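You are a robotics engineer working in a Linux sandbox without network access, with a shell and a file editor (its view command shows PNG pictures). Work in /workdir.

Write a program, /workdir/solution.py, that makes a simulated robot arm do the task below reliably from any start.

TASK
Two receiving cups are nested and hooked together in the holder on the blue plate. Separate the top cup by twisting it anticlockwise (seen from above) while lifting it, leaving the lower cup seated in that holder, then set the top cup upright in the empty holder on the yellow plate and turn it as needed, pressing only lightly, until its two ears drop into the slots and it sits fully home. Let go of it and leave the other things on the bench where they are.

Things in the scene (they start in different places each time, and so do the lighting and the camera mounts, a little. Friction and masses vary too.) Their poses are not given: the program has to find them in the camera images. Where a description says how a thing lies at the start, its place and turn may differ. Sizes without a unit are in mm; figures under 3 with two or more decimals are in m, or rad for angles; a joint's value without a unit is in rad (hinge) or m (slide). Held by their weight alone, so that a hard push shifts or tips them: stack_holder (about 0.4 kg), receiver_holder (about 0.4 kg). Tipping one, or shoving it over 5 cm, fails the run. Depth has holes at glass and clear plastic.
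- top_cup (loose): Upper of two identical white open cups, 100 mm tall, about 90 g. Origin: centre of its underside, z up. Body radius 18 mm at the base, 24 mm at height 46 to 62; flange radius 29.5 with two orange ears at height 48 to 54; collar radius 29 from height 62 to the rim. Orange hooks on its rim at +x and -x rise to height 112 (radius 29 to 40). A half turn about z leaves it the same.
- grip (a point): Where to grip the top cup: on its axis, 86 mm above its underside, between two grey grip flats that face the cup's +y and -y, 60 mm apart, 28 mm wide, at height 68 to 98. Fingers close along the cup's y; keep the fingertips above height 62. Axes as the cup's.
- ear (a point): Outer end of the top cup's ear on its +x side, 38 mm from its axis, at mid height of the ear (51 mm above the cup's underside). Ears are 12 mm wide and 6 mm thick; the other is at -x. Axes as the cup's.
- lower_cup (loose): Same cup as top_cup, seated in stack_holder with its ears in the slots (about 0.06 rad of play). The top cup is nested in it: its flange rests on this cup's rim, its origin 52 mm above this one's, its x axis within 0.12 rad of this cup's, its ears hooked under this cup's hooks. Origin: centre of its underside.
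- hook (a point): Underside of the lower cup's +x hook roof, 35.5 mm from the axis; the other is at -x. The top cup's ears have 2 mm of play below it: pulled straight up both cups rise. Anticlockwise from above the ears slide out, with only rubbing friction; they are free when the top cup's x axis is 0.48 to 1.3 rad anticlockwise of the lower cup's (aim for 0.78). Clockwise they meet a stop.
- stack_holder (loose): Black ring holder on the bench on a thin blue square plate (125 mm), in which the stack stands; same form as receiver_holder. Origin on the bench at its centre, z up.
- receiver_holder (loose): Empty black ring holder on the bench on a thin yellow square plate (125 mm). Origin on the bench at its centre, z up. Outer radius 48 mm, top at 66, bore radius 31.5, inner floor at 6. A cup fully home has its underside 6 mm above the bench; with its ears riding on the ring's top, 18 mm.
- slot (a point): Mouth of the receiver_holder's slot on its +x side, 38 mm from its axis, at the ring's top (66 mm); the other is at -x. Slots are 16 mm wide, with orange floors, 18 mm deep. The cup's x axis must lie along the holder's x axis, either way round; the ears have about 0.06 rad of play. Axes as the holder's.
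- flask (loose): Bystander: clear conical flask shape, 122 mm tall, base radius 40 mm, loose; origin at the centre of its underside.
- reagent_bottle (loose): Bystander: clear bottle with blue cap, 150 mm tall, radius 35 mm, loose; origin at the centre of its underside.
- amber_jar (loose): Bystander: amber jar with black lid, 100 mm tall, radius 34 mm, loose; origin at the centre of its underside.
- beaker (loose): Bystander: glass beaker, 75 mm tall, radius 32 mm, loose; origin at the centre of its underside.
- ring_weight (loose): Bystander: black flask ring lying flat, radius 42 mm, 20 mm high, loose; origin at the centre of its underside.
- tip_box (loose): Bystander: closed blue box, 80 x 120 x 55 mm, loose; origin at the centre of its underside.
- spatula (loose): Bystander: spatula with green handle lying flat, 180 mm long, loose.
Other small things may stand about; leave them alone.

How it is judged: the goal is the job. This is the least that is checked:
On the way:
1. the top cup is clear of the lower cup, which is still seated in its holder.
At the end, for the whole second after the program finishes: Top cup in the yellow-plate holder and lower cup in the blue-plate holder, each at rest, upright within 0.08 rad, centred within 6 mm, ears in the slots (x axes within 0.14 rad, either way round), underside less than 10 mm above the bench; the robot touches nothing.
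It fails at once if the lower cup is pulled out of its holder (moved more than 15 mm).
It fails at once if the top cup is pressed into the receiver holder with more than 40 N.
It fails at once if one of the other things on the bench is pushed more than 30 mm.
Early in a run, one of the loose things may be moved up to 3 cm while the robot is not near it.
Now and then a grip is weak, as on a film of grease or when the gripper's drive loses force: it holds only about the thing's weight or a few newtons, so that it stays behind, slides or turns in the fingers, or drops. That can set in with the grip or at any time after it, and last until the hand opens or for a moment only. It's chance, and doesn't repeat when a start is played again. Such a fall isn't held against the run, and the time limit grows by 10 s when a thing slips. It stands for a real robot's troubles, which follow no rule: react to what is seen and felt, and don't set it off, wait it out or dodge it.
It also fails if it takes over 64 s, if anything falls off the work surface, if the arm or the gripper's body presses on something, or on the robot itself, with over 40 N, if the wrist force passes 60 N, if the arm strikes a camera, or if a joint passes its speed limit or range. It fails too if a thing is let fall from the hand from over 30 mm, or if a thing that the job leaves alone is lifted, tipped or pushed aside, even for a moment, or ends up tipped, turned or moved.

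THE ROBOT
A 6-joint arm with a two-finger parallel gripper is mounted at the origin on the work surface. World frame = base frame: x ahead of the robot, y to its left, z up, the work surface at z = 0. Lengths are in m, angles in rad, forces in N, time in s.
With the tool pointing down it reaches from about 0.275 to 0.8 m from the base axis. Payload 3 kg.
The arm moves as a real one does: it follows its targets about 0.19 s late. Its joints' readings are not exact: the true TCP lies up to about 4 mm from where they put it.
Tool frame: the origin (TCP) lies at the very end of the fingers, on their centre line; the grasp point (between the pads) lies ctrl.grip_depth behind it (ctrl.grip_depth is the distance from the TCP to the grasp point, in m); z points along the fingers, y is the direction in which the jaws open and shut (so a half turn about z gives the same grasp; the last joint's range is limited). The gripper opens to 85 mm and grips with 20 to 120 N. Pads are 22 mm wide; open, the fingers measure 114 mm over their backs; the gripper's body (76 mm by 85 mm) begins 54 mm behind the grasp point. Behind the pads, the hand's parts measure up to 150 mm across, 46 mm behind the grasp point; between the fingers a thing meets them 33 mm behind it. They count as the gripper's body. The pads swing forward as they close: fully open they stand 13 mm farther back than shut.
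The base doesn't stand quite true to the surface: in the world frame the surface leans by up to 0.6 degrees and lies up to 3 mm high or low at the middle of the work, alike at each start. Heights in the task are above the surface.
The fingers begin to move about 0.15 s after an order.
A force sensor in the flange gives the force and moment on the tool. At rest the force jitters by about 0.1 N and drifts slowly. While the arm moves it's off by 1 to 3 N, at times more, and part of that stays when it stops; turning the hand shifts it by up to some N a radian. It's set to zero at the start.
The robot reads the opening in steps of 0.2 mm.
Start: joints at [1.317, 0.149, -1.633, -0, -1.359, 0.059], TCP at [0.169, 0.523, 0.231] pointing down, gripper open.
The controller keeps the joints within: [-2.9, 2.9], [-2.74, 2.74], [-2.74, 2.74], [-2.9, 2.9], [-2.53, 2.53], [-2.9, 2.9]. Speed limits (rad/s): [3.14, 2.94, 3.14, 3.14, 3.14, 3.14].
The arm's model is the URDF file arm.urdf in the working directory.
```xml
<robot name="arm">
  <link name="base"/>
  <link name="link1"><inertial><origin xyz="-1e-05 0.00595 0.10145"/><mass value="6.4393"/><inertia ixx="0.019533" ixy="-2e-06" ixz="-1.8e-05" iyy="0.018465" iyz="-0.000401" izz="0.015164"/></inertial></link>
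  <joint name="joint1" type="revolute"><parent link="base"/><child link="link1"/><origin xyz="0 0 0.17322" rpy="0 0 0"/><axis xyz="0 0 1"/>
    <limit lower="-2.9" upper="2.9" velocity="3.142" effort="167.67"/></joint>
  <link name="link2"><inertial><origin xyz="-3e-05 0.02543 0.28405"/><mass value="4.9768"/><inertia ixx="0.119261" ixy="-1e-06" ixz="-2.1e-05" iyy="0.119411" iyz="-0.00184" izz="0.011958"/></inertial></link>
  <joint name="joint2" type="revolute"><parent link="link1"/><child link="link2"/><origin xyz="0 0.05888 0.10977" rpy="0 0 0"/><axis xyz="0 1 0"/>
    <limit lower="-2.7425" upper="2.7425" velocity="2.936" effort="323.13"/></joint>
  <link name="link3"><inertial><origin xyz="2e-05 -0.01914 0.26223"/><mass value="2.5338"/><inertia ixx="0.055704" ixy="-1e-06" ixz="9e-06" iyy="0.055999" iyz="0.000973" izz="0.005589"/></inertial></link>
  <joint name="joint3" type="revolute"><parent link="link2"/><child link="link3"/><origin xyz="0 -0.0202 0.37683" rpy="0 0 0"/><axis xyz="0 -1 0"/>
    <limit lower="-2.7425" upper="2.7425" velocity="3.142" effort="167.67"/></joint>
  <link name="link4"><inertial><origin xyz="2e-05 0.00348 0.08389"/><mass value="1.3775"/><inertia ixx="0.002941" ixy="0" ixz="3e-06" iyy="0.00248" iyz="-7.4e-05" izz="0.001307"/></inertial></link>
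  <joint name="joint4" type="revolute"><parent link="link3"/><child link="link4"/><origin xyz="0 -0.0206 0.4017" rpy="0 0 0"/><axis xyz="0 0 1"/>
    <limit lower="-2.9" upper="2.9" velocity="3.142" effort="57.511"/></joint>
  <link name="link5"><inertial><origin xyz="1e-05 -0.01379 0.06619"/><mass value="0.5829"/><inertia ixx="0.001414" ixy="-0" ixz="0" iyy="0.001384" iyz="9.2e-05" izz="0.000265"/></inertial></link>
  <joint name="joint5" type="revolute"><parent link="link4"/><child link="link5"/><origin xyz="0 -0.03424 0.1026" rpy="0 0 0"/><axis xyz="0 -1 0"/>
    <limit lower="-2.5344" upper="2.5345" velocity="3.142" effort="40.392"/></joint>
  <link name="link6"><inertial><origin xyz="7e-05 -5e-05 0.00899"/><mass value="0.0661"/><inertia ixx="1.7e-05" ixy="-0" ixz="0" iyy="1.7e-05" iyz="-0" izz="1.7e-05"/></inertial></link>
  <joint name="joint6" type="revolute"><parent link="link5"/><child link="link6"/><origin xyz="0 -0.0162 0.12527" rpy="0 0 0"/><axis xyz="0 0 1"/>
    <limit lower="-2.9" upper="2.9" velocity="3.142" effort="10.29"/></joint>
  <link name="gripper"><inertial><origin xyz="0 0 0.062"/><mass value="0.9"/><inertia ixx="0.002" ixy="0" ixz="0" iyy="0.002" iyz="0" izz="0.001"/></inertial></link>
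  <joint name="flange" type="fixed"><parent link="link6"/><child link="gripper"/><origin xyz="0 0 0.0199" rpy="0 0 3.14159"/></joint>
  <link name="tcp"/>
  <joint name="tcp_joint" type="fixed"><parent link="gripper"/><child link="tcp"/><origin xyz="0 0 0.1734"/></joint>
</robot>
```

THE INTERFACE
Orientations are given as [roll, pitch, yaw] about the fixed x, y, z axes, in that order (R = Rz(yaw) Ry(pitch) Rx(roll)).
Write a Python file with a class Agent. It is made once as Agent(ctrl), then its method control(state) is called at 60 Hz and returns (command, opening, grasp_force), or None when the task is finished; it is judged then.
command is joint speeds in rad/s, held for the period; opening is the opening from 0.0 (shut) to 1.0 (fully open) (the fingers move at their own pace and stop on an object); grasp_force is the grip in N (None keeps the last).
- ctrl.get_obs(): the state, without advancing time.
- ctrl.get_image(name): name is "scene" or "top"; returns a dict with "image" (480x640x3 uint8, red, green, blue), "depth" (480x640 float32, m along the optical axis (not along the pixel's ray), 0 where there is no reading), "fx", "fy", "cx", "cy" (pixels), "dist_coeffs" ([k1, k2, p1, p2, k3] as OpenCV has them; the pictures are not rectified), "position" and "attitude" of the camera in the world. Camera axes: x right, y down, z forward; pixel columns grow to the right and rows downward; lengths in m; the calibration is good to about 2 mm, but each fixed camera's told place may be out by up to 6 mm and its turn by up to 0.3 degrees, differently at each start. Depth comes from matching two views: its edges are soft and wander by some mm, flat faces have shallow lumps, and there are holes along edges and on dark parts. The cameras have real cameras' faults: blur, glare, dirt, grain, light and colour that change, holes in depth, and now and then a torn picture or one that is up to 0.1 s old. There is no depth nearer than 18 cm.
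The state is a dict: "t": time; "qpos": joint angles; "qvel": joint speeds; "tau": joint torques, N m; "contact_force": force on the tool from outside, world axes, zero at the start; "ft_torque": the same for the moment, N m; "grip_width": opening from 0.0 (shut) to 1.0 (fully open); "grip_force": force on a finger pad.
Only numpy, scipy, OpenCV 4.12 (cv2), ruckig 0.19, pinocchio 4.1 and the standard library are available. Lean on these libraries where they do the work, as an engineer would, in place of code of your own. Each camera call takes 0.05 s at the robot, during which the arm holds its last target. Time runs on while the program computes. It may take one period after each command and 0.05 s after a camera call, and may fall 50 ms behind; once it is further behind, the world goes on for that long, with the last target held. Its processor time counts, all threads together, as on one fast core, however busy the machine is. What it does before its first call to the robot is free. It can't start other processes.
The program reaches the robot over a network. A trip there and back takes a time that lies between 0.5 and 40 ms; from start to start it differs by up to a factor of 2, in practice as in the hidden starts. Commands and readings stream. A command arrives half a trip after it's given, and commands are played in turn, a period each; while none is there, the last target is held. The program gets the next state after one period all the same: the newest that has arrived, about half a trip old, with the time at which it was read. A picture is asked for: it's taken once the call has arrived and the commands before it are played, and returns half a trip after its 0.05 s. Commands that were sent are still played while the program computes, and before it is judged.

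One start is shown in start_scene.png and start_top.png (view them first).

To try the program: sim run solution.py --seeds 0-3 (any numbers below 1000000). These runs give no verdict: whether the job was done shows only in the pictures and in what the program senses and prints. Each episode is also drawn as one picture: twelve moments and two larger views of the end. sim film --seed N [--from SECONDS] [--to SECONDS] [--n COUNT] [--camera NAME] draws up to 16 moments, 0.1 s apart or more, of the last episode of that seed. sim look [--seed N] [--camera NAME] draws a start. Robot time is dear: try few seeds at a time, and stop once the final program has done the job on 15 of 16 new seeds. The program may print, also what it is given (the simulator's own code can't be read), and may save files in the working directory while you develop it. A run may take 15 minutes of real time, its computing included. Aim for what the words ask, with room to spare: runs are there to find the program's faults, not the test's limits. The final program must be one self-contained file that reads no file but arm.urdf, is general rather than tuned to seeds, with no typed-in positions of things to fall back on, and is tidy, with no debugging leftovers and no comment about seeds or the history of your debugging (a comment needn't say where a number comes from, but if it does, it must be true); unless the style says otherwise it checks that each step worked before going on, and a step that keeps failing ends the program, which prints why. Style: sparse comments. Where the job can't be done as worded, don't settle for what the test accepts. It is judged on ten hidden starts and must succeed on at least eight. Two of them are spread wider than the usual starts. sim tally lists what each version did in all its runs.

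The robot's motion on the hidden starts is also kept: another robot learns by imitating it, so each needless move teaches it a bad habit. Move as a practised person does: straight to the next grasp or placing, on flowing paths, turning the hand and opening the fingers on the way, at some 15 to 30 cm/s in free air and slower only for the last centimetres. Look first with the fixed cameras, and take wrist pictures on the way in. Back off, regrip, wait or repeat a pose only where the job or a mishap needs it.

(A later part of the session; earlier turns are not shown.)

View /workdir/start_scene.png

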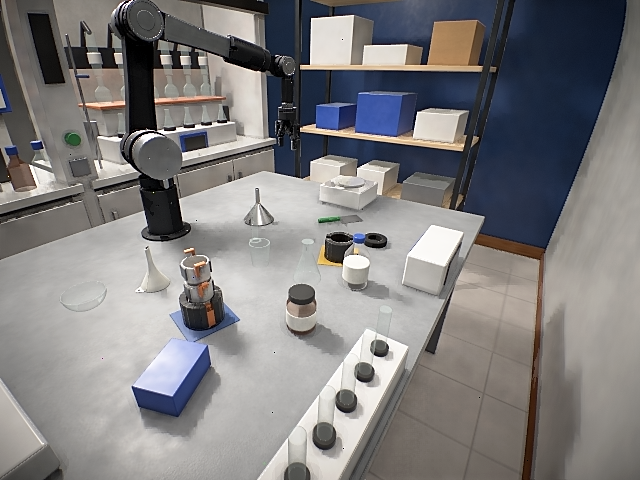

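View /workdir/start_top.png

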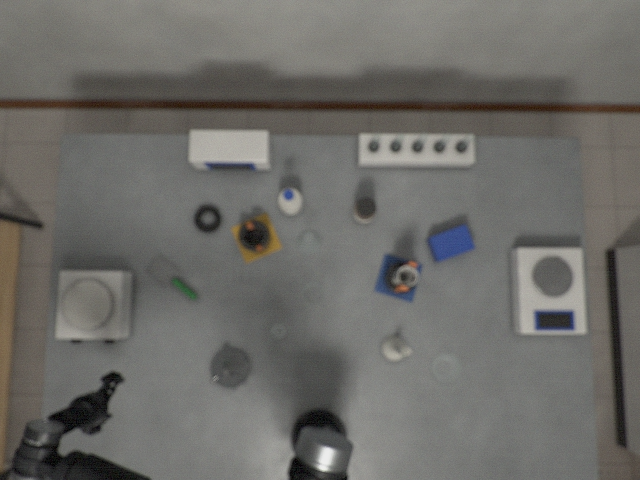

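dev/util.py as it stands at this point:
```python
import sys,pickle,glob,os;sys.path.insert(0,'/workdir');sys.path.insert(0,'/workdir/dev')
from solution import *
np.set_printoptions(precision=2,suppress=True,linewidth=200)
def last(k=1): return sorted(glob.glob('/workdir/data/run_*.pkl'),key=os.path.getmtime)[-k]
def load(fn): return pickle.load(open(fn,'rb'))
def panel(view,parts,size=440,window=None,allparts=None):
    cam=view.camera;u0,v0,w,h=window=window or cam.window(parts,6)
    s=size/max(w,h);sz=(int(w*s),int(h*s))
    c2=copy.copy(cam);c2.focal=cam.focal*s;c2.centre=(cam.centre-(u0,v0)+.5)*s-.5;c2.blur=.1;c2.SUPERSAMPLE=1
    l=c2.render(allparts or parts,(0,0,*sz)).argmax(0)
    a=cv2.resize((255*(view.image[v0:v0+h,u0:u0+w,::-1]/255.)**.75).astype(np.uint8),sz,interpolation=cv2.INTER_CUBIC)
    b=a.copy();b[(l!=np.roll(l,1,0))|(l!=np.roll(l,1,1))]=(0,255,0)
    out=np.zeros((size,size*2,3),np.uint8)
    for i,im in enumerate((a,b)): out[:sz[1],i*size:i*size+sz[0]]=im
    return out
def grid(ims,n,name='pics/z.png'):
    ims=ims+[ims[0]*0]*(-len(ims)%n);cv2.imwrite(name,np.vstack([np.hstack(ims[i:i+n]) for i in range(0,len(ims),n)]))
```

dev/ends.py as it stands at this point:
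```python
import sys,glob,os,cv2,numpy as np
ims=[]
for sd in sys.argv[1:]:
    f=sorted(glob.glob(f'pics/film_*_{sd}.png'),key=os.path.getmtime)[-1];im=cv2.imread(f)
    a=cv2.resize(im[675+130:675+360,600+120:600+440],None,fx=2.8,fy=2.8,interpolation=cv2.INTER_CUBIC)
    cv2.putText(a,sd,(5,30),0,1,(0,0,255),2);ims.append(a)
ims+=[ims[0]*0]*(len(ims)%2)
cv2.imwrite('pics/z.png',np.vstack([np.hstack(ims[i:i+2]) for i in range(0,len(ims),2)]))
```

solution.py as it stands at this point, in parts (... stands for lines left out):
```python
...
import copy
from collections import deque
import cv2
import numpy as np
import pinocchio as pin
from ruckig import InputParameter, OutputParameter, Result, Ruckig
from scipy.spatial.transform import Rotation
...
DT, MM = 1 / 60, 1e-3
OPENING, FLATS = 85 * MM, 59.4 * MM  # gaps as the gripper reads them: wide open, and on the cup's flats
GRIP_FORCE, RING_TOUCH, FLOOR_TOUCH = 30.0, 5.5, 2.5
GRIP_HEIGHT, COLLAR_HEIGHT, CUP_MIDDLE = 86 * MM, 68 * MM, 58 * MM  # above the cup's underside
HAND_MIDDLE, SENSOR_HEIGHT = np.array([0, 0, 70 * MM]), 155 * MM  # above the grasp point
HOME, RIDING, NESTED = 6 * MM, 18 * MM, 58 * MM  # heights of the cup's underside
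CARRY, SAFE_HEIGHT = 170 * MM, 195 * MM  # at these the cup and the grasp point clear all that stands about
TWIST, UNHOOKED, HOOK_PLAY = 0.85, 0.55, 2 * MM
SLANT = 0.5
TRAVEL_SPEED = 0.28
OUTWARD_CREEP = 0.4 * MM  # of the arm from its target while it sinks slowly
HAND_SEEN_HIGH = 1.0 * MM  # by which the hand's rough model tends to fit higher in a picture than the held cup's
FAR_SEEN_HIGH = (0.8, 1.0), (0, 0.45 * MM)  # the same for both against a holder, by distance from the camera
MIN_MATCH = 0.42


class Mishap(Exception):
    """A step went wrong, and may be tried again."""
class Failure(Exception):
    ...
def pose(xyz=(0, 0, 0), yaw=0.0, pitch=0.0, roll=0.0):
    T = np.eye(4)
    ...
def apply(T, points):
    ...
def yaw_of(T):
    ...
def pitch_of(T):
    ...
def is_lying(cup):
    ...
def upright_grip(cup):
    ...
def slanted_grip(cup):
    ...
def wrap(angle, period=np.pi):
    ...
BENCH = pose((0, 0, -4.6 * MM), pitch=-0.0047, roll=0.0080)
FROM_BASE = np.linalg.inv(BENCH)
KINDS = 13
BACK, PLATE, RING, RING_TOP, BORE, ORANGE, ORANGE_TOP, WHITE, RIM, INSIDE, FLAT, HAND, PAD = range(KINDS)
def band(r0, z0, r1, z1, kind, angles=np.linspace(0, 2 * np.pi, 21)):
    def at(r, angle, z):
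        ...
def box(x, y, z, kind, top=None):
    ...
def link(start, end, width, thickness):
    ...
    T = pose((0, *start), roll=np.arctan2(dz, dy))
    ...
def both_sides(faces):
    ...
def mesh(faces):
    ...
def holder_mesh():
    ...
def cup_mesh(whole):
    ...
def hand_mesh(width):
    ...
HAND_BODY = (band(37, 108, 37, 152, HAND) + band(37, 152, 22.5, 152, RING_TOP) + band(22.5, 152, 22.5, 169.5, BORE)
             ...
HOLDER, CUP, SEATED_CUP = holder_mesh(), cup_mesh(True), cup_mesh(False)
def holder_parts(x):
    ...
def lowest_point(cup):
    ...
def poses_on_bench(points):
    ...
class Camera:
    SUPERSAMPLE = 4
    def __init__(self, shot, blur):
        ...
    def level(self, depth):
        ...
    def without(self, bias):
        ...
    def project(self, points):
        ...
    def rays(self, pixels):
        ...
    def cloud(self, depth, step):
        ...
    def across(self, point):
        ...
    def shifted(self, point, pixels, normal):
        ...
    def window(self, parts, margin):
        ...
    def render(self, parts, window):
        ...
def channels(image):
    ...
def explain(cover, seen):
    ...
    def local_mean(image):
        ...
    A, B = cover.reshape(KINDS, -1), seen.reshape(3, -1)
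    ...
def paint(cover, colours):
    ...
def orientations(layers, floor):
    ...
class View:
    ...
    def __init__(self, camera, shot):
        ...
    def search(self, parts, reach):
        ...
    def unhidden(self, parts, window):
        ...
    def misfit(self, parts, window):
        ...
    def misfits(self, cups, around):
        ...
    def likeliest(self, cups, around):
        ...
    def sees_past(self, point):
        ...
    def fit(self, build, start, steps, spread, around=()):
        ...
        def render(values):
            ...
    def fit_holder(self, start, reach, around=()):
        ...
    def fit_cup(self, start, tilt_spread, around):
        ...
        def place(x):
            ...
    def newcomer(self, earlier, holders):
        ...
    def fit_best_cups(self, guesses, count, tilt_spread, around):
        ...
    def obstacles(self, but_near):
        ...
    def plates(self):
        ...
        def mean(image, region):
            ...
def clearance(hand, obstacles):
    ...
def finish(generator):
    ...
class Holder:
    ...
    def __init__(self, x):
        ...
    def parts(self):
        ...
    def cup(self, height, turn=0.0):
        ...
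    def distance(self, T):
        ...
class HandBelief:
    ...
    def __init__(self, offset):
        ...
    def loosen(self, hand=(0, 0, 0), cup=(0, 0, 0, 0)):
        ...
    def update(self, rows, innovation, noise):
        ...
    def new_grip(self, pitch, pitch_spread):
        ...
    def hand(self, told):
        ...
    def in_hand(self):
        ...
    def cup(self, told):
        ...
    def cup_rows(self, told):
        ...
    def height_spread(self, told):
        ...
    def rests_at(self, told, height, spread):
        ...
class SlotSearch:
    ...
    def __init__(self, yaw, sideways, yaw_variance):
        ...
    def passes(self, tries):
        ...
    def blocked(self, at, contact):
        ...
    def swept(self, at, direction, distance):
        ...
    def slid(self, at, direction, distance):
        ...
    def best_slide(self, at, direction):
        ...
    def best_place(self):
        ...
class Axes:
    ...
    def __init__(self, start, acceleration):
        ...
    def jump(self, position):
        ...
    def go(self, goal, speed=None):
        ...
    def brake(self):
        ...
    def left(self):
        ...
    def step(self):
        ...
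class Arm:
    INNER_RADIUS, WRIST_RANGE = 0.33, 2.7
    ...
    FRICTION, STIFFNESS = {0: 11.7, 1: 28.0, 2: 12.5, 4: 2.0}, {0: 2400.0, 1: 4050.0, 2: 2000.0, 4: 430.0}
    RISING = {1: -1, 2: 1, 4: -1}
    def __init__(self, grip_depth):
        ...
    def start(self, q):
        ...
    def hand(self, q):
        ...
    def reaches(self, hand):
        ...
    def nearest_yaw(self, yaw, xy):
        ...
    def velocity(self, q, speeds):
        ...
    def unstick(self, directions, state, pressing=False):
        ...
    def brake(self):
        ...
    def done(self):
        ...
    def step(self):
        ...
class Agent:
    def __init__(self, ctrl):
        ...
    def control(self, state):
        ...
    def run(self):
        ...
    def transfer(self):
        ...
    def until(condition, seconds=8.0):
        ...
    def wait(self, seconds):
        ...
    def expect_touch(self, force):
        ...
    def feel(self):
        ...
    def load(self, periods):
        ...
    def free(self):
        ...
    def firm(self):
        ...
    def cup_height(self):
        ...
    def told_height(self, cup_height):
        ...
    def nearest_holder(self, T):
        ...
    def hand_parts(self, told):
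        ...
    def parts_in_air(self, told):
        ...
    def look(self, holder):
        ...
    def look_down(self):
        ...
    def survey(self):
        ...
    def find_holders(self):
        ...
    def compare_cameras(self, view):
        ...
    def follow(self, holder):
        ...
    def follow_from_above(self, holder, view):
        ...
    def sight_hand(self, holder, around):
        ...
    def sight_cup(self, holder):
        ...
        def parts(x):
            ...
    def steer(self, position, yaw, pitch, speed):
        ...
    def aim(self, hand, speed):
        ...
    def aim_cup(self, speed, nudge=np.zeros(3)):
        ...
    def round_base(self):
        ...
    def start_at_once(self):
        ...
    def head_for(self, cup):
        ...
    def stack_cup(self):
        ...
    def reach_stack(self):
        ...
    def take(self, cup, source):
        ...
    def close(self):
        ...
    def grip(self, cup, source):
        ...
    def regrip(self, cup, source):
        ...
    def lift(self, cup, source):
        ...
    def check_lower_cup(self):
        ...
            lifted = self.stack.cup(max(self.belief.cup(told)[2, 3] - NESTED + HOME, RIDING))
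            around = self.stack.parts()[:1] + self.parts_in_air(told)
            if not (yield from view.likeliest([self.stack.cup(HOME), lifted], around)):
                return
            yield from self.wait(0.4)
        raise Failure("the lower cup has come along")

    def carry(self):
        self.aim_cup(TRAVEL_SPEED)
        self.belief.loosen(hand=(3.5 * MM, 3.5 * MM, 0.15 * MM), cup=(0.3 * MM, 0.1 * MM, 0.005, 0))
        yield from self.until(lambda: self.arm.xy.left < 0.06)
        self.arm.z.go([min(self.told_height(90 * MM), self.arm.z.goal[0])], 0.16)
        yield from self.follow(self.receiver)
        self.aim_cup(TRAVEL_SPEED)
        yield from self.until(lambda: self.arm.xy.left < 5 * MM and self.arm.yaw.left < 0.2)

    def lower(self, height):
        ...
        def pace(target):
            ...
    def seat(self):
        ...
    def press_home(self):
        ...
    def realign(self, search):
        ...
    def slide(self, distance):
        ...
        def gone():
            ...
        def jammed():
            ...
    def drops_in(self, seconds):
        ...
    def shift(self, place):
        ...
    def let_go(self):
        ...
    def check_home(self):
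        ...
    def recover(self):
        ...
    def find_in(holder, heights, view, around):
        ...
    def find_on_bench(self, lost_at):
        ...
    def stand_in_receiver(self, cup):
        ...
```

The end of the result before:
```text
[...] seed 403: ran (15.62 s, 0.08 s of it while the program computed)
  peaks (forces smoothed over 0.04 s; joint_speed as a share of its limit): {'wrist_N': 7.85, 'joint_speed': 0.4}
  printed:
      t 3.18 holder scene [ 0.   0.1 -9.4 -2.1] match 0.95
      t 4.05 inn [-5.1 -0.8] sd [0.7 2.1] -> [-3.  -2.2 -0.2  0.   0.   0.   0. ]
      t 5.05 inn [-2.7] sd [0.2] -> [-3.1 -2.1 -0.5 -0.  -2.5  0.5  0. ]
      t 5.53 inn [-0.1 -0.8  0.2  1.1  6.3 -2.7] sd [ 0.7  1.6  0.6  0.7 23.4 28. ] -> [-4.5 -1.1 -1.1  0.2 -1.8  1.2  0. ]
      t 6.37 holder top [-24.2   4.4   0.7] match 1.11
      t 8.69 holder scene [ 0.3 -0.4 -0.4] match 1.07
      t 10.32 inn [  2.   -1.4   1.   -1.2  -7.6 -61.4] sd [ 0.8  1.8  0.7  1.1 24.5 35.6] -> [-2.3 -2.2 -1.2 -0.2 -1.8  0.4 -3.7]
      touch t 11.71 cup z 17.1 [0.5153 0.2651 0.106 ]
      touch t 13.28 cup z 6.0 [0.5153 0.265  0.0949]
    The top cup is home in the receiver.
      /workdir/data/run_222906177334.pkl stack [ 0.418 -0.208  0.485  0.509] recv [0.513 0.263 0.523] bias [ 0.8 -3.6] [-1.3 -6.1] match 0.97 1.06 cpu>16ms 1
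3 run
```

```bash
cd /workdir && export OMP_NUM_THREADS=1 OPENBLAS_NUM_THREADS=1; python3 - <<'E'
import sys;sys.path.insert(0,'dev')
from util import *
rows=[];seen=set()
for k in range(1,50):
    D=load(last(k));L=D['log'];S=D['shots']
    if 'ev' not in D: continue
    E=[e for e in D['ev'] if 'inn' in e and np.size(e['inn'])>=5]
    r=[e for e in E if S[e['nshot']]['T'][2,3]<.135]
    if not r or any('cup' in e for e in D['ev']): continue
    s=[e for e in E if e['t']<r[0]['t']]
    if not s: continue
    Ts,Tr=S[s[-1]['nshot']]['T'],S[r[0]['nshot']]['T'];tr=Tr[:2,3]-Ts[:2,3]
    key=tuple(Ts[:2,3].round(2))
    z=lambda l:l['T'][2,3]+l['mean'][2]+l['mean'][4]-GRIP_HEIGHT
    ph=[l for l in L if l['t']>r[0]['t']]
    a=next((l for l in ph if z(l)<.019),None);b=next((l for l in ph if z(l)<.012),None)
    if a is None or b is None or key in seen or abs(r[0]['inn'][3])>.004: continue
    seen.add(key)
    mv=b['T'][:2,3]-a['T'][:2,3];n=np.linalg.norm(mv)
    extra=-mv/n*(n+1.2e-3) if n>1e-3 else 0*mv
    rows.append((*tr,*((r[0]['mean'][:2]-s[-1]['mean'][:2]+extra)*1e3),n*1e3))
R=np.array(sorted(rows,key=lambda r:r[1]));np.set_printoptions(precision=2,suppress=True);print(R)
for m in (R[:,1]<0,R[:,1]>0): print(R[m].mean(0),R[m].std(0))
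print(np.linalg.lstsq(np.c_[R[:,:2],np.ones(len(R))],R[:,2:4],rcond=None)[0])
E
```

```text
[[ 0.09 -0.6   0.83  1.7   1.78]
 [-0.04 -0.54 -1.37 -1.11  0.09]
 [-0.06 -0.54 -2.94  5.43  1.78]
 [-0.   -0.53 -3.58  4.42  3.06]
 [-0.15 -0.48  0.47 -0.11  0.3 ]
 [-0.02 -0.46 -3.48  4.26  2.84]
 [ 0.14 -0.44 -0.21 -0.7   0.09]
 [-0.06 -0.41 -0.56 -0.17  0.86]
 [ 0.01 -0.37  1.73  4.8   2.22]
 [-0.02 -0.35 -1.25  6.02  2.93]
 [-0.19 -0.34 -1.66  1.25  0.45]
 [-0.09 -0.19 -0.5   0.54  0.07]
 [ 0.09  0.26 -0.17  0.24  0.07]
 [ 0.02  0.3   1.29 -0.51  0.06]
 [-0.11  0.31 -0.33 -0.44  0.04]
 [ 0.09  0.31 -0.39 -0.53  0.05]
 [-0.04  0.33 -2.01 -0.13  0.03]
 [-0.09  0.36  3.69 -3.26  2.25]
 [ 0.11  0.37 -2.34 -6.94  3.63]
 [-0.1   0.38  2.32 -3.4   1.82]
 [-0.06  0.38 -0.36 -5.57  2.26]
 [ 0.15  0.39  2.96 -0.34  0.3 ]
 [ 0.12  0.41 -3.97 -4.94  2.97]
 [ 0.14  0.41 -1.22 -5.96  1.78]
 [-0.17  0.44  4.08 -3.48  2.12]
 [ 0.04  0.45  0.75  0.57  0.02]
 [ 0.1   0.47  2.23 -1.09  0.1 ]
 [ 0.22  0.51  0.94 -5.13  3.1 ]
 [ 0.03  0.52  1.8  -3.33  1.39]
 [ 0.08  0.53  2.8  -0.98  0.14]]
[-0.03 -0.44 -1.04  2.19  1.37] [0.09 0.11 1.61 2.5  1.14]
[ 0.03  0.4   0.67 -2.51  1.23] [0.11 0.08 2.14 2.36 1.24]
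[[-3.69 -1.13]
 [ 2.5  -5.49]
 [-0.15 -0.28]]
```

```bash
cd /workdir && python3 - <<'E'
s=open('solution.py').read()
def rep(a,b):
    global s
    assert s.count(a)==1,(s.count(a),a)
    s=s.replace(a,b)
rep("HAND_SEEN_HIGH = 1.0","SHORTFALL = 0.006  # share of a move by which the hand falls short as the cameras see it, from logged moves\nHAND_SEEN_HIGH = 1.0")
rep("""    def carry(self):
        self.aim_cup(TRAVEL_SPEED)
""","""    def carry(self):
        self.belief.mean[:2] -= SHORTFALL * (self.receiver.x[:2] - self.told[:2, 3])
        self.aim_cup(TRAVEL_SPEED)
""")
open('solution.py','w').write(s)
E
awk 'length>120' solution.py
export OMP_NUM_THREADS=1 OPENBLAS_NUM_THREADS=1; md5sum solution.py; sim run solution.py --seeds 500-505 | grep -v drawn; python3 dev/ends.py 500 501 502 503 504 505; sim tally | tail -1
```

View /workdir/pics/z.png

```text
9b5dbe90486acac68d05e813698b3954  solution.py
seed 500: ran (15.26 s, 0.05 s of it while the program computed)
  peaks (forces smoothed over 0.04 s; joint_speed as a share of its limit): {'wrist_N': 5.79, 'joint_speed': 0.4}
  printed:
    The top cup is home in the receiver.
seed 501: ran (13.43 s, 0.11 s of it while the program computed)
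  peaks (forces smoothed over 0.04 s; joint_speed as a share of its limit): {'wrist_N': 6.8, 'joint_speed': 0.39}
  printed:
    The top cup is home in the receiver.
seed 502: ran (16.32 s, 0.12 s of it while the program computed)
  peaks (forces smoothed over 0.04 s; joint_speed as a share of its limit): {'wrist_N': 5.96, 'joint_speed': 0.39}
  printed:
    The top cup is home in the receiver.
seed 503: ran (17.83 s, 0.14 s of it while the program computed)
  peaks (forces smoothed over 0.04 s; joint_speed as a share of its limit): {'wrist_N': 4.36, 'joint_speed': 0.43}
  printed:
    The grip has gone slack; gripping again.
    The top cup is home in the receiver.
seed 504: ran (14.47 s, 0.18 s of it while the program computed)
  peaks (forces smoothed over 0.04 s; joint_speed as a share of its limit): {'wrist_N': 9.09, 'joint_speed': 0.4}
  printed:
    The top cup is home in the receiver.
seed 505: ran (14.76 s, 0.07 s of it while the program computed)
  peaks (forces smoothed over 0.04 s; joint_speed as a share of its limit): {'wrist_N': 9.35, 'joint_speed': 0.64}
  printed:
    The top cup is home in the receiver.
6 run
version 34, solution.py as it stands: 6 runs, on seeds 500-505; peak wrist force 9 N, highest fall 0 mm, largest shift of a thing to be left alone 1 mm
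```

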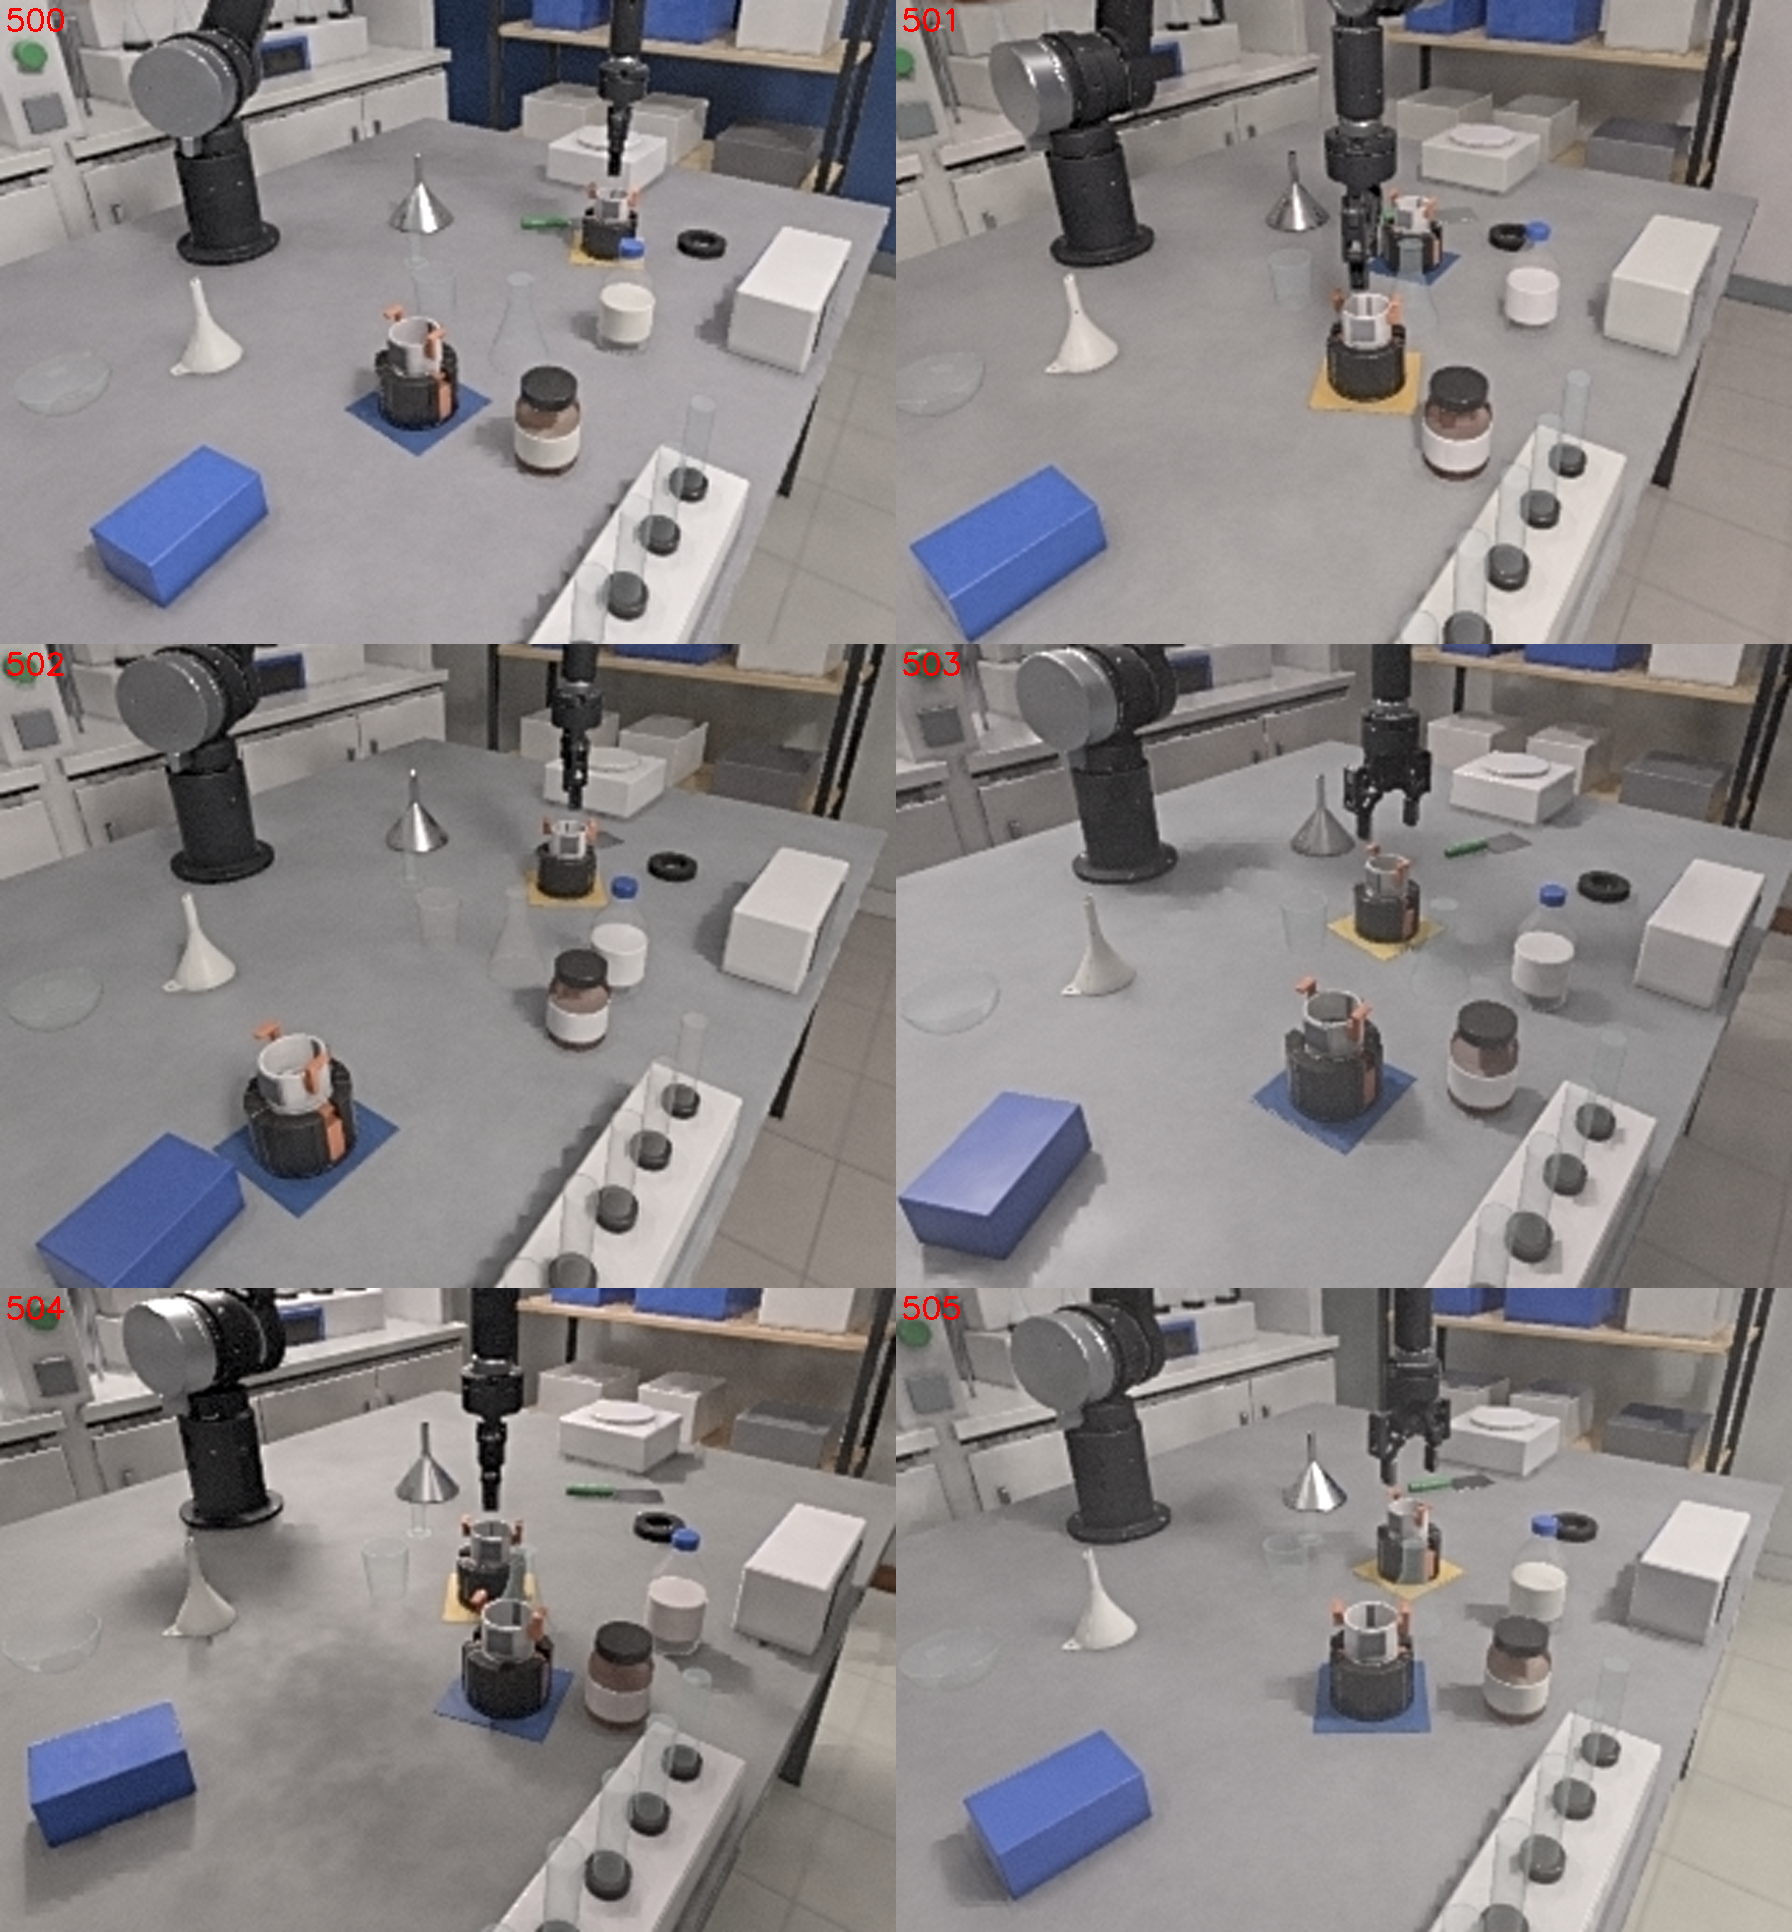

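```bash
cd /workdir && export OMP_NUM_THREADS=1 OPENBLAS_NUM_THREADS=1; sim run solution.py --seeds 506-510 | grep -v drawn; python3 dev/ends.py 506 507 508 509 510; cp pics/z.png pics/z1.png; sim run solution.py --seeds 511-515 | grep -v drawn; python3 dev/ends.py 511 512 513 514 515; sim tally | tail -1; md5sum solution.py
```

View /workdir/pics/z1.png

View /workdir/pics/z.png

```text
seed 506: ran (13.88 s, 0.11 s of it while the program computed)
  peaks (forces smoothed over 0.04 s; joint_speed as a share of its limit): {'wrist_N': 8.34, 'joint_speed': 0.4}
  printed:
    The top cup is home in the receiver.
seed 507: ran (14.3 s, 0.16 s of it while the program computed)
  peaks (forces smoothed over 0.04 s; joint_speed as a share of its limit): {'wrist_N': 7.0, 'joint_speed': 0.4}
  printed:
    The top cup is home in the receiver.
seed 508: ran (14.78 s, 0.11 s of it while the program computed)
  peaks (forces smoothed over 0.04 s; joint_speed as a share of its limit): {'wrist_N': 6.68, 'joint_speed': 0.4}
  printed:
    The top cup is home in the receiver.
seed 509: ran (15.82 s)
  peaks (forces smoothed over 0.04 s; joint_speed as a share of its limit): {'wrist_N': 10.08, 'joint_speed': 0.49}
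  printed:
    The grip has gone slack; gripping again.
    The top cup is home in the receiver.
seed 510: ran (14.14 s, 0.08 s of it while the program computed)
  peaks (forces smoothed over 0.04 s; joint_speed as a share of its limit): {'wrist_N': 8.47, 'joint_speed': 0.4}
  printed:
    The top cup is home in the receiver.
5 run
seed 511: ran (14.68 s, 0.07 s of it while the program computed)
  peaks (forces smoothed over 0.04 s; joint_speed as a share of its limit): {'wrist_N': 7.39, 'joint_speed': 0.48}
  printed:
    The grip has gone slack; gripping again.
    The top cup is home in the receiver.
seed 512: ran (14.28 s, 0.06 s of it while the program computed)
  peaks (forces smoothed over 0.04 s; joint_speed as a share of its limit): {'wrist_N': 6.27, 'joint_speed': 0.39}
  printed:
    The top cup is home in the receiver.
seed 513: ran (14.88 s, 0.11 s of it while the program computed)
  peaks (forces smoothed over 0.04 s; joint_speed as a share of its limit): {'wrist_N': 5.75, 'joint_speed': 0.4}
  printed:
    The top cup is home in the receiver.
seed 514: ran (13.29 s)
  peaks (forces smoothed over 0.04 s; joint_speed as a share of its limit): {'wrist_N': 9.43, 'joint_speed': 0.4}
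  printed:
    The top cup is home in the receiver.
seed 515: ran (15.02 s, 0.07 s of it while the program computed)
  peaks (forces smoothed over 0.04 s; joint_speed as a share of its limit): {'wrist_N': 7.71, 'joint_speed': 0.52}
  printed:
    The top cup is home in the receiver.
5 run
version 34, solution.py as it stands: 16 runs, on seeds 500-515; peak wrist force 10 N, highest fall 0 mm, largest shift of a thing to be left alone 2 mm
9b5dbe90486acac68d05e813698b3954  solution.py
```

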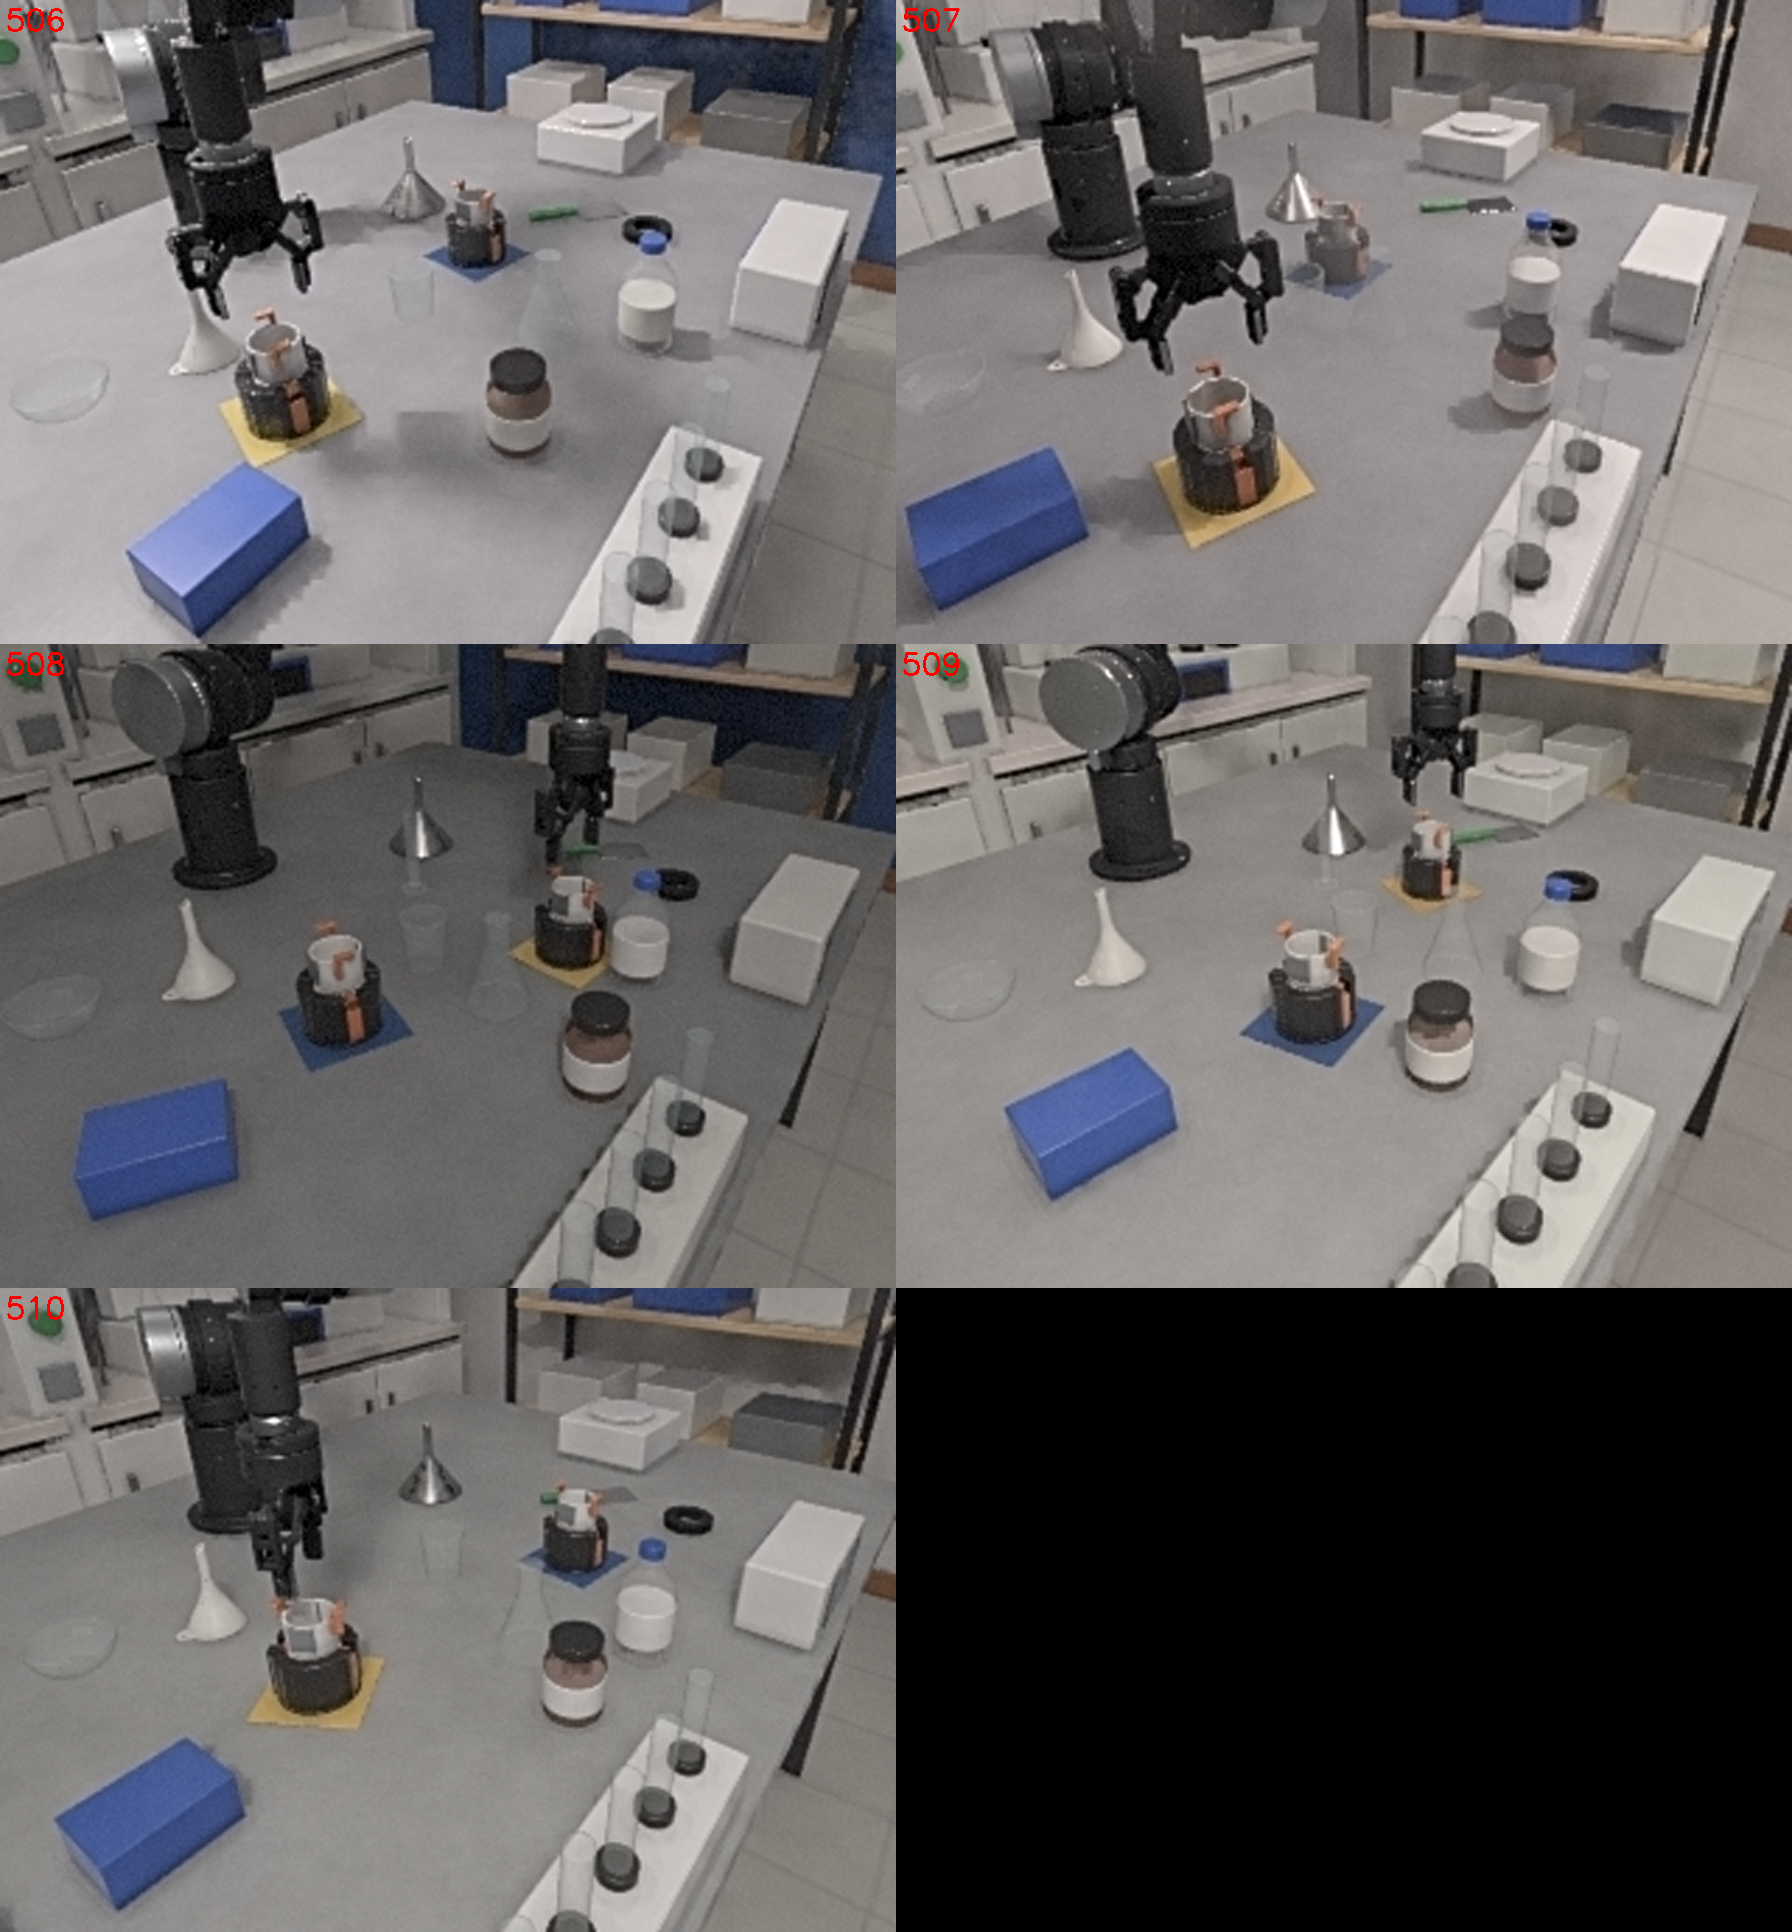

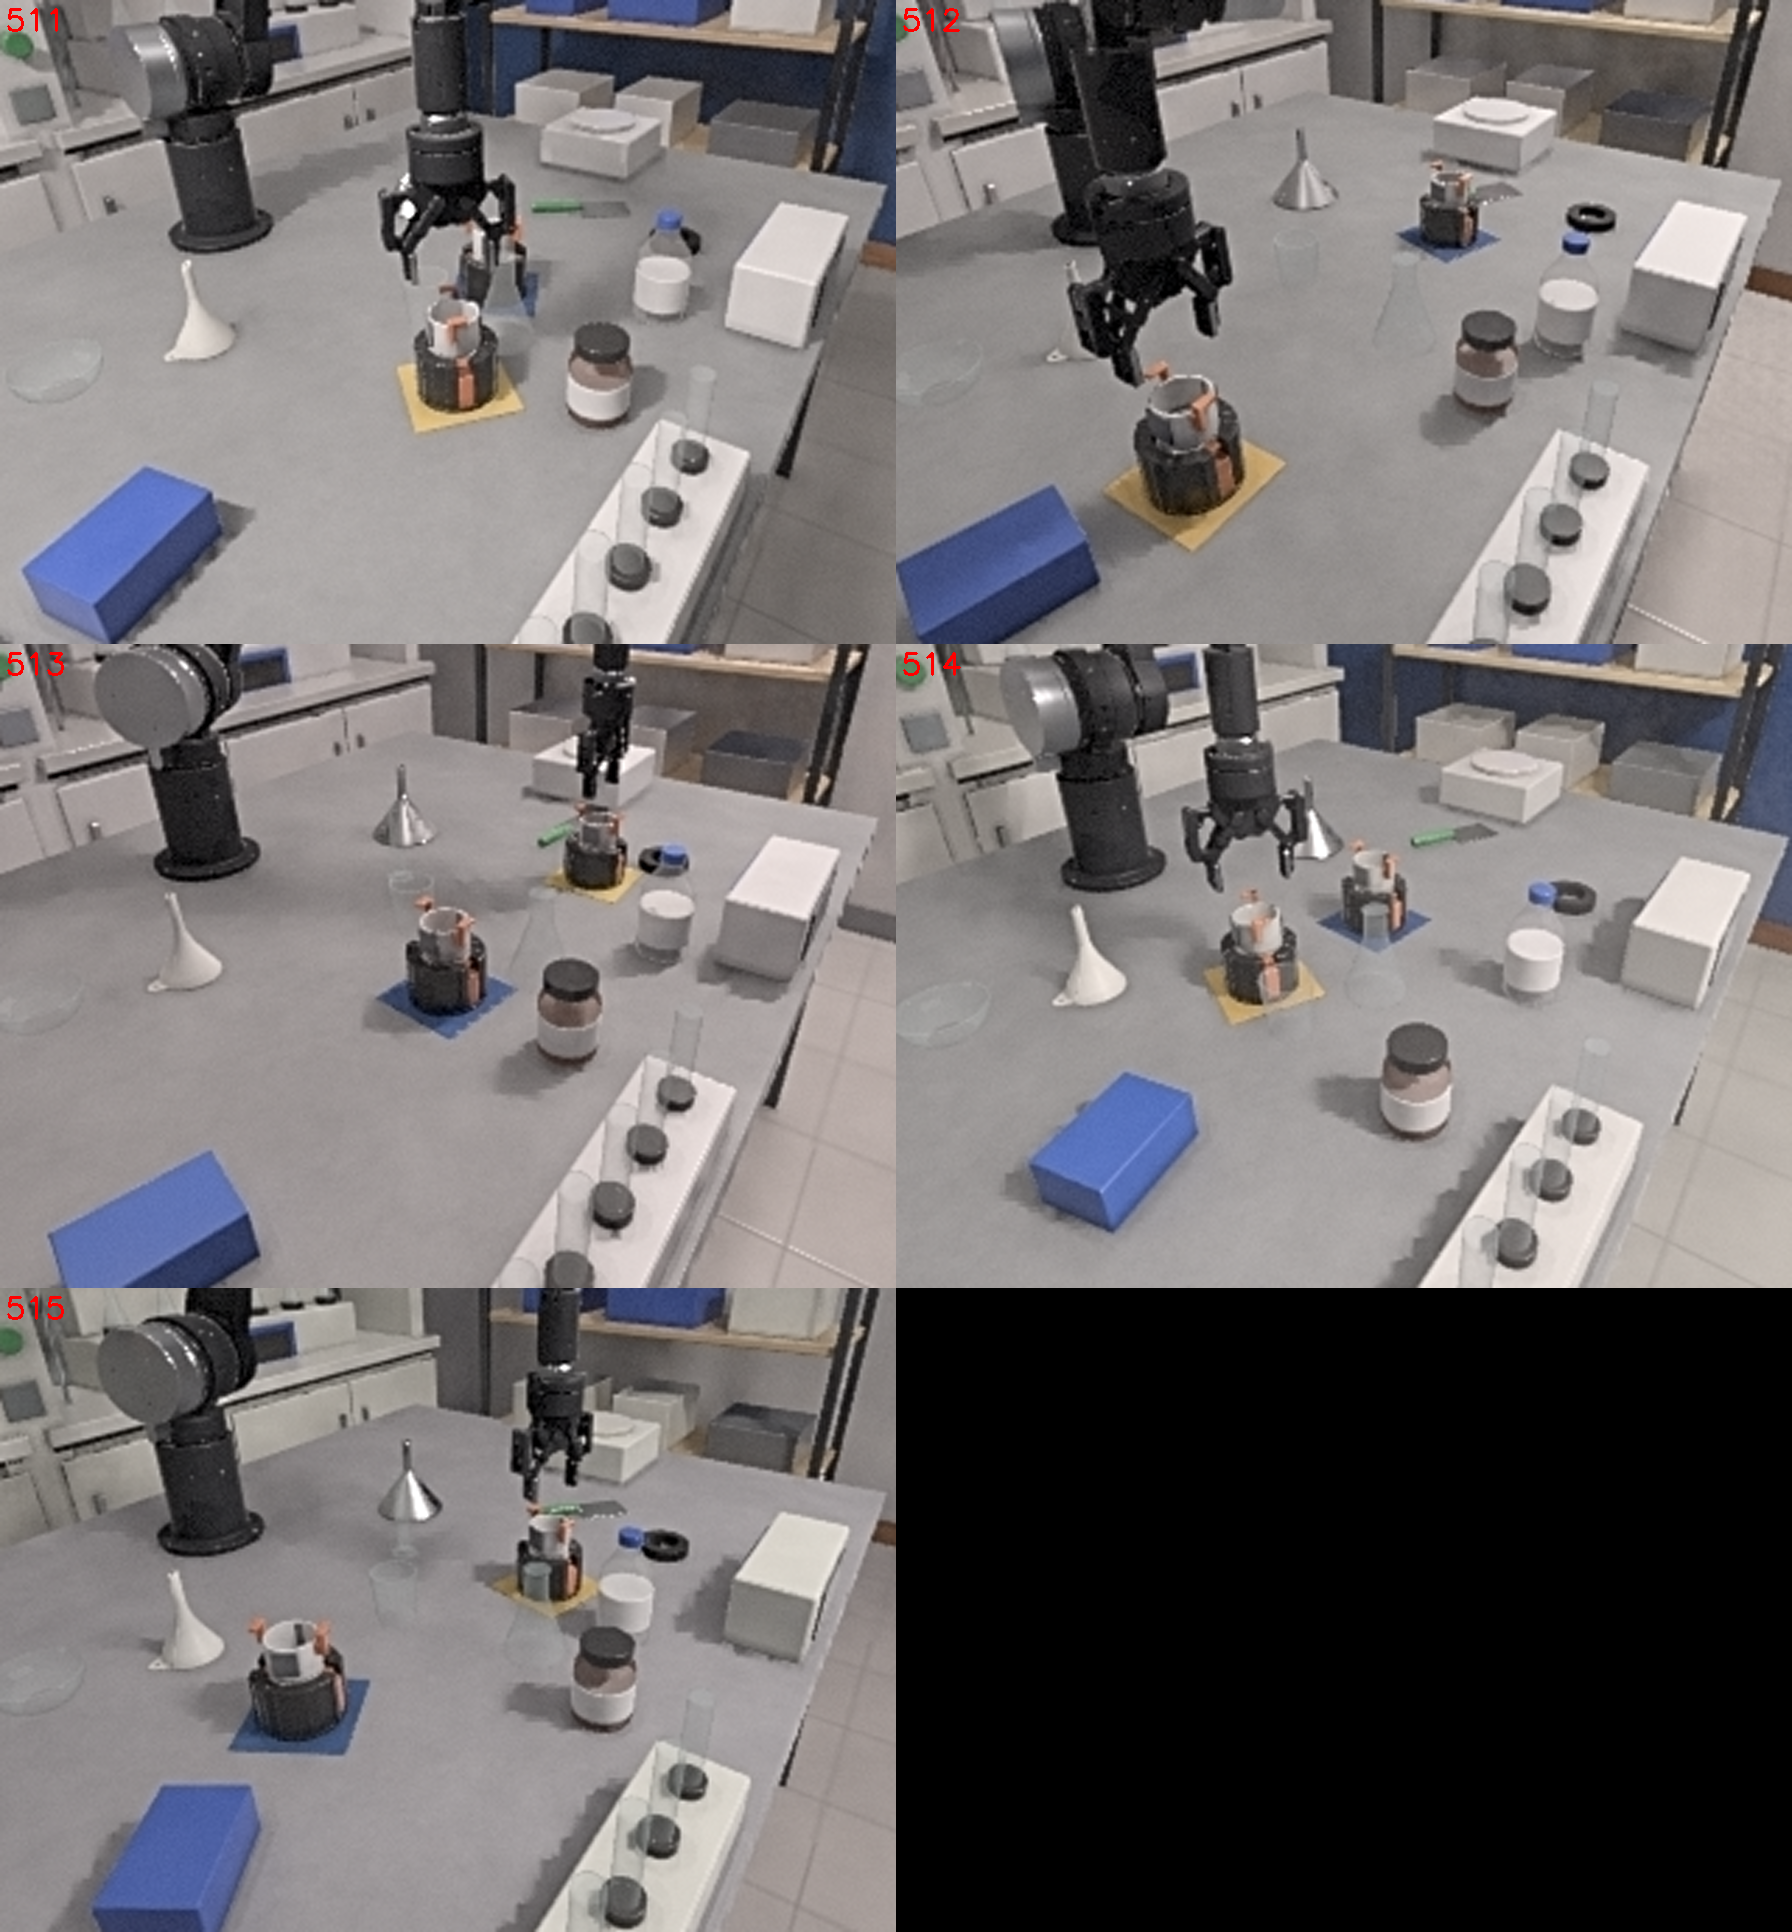

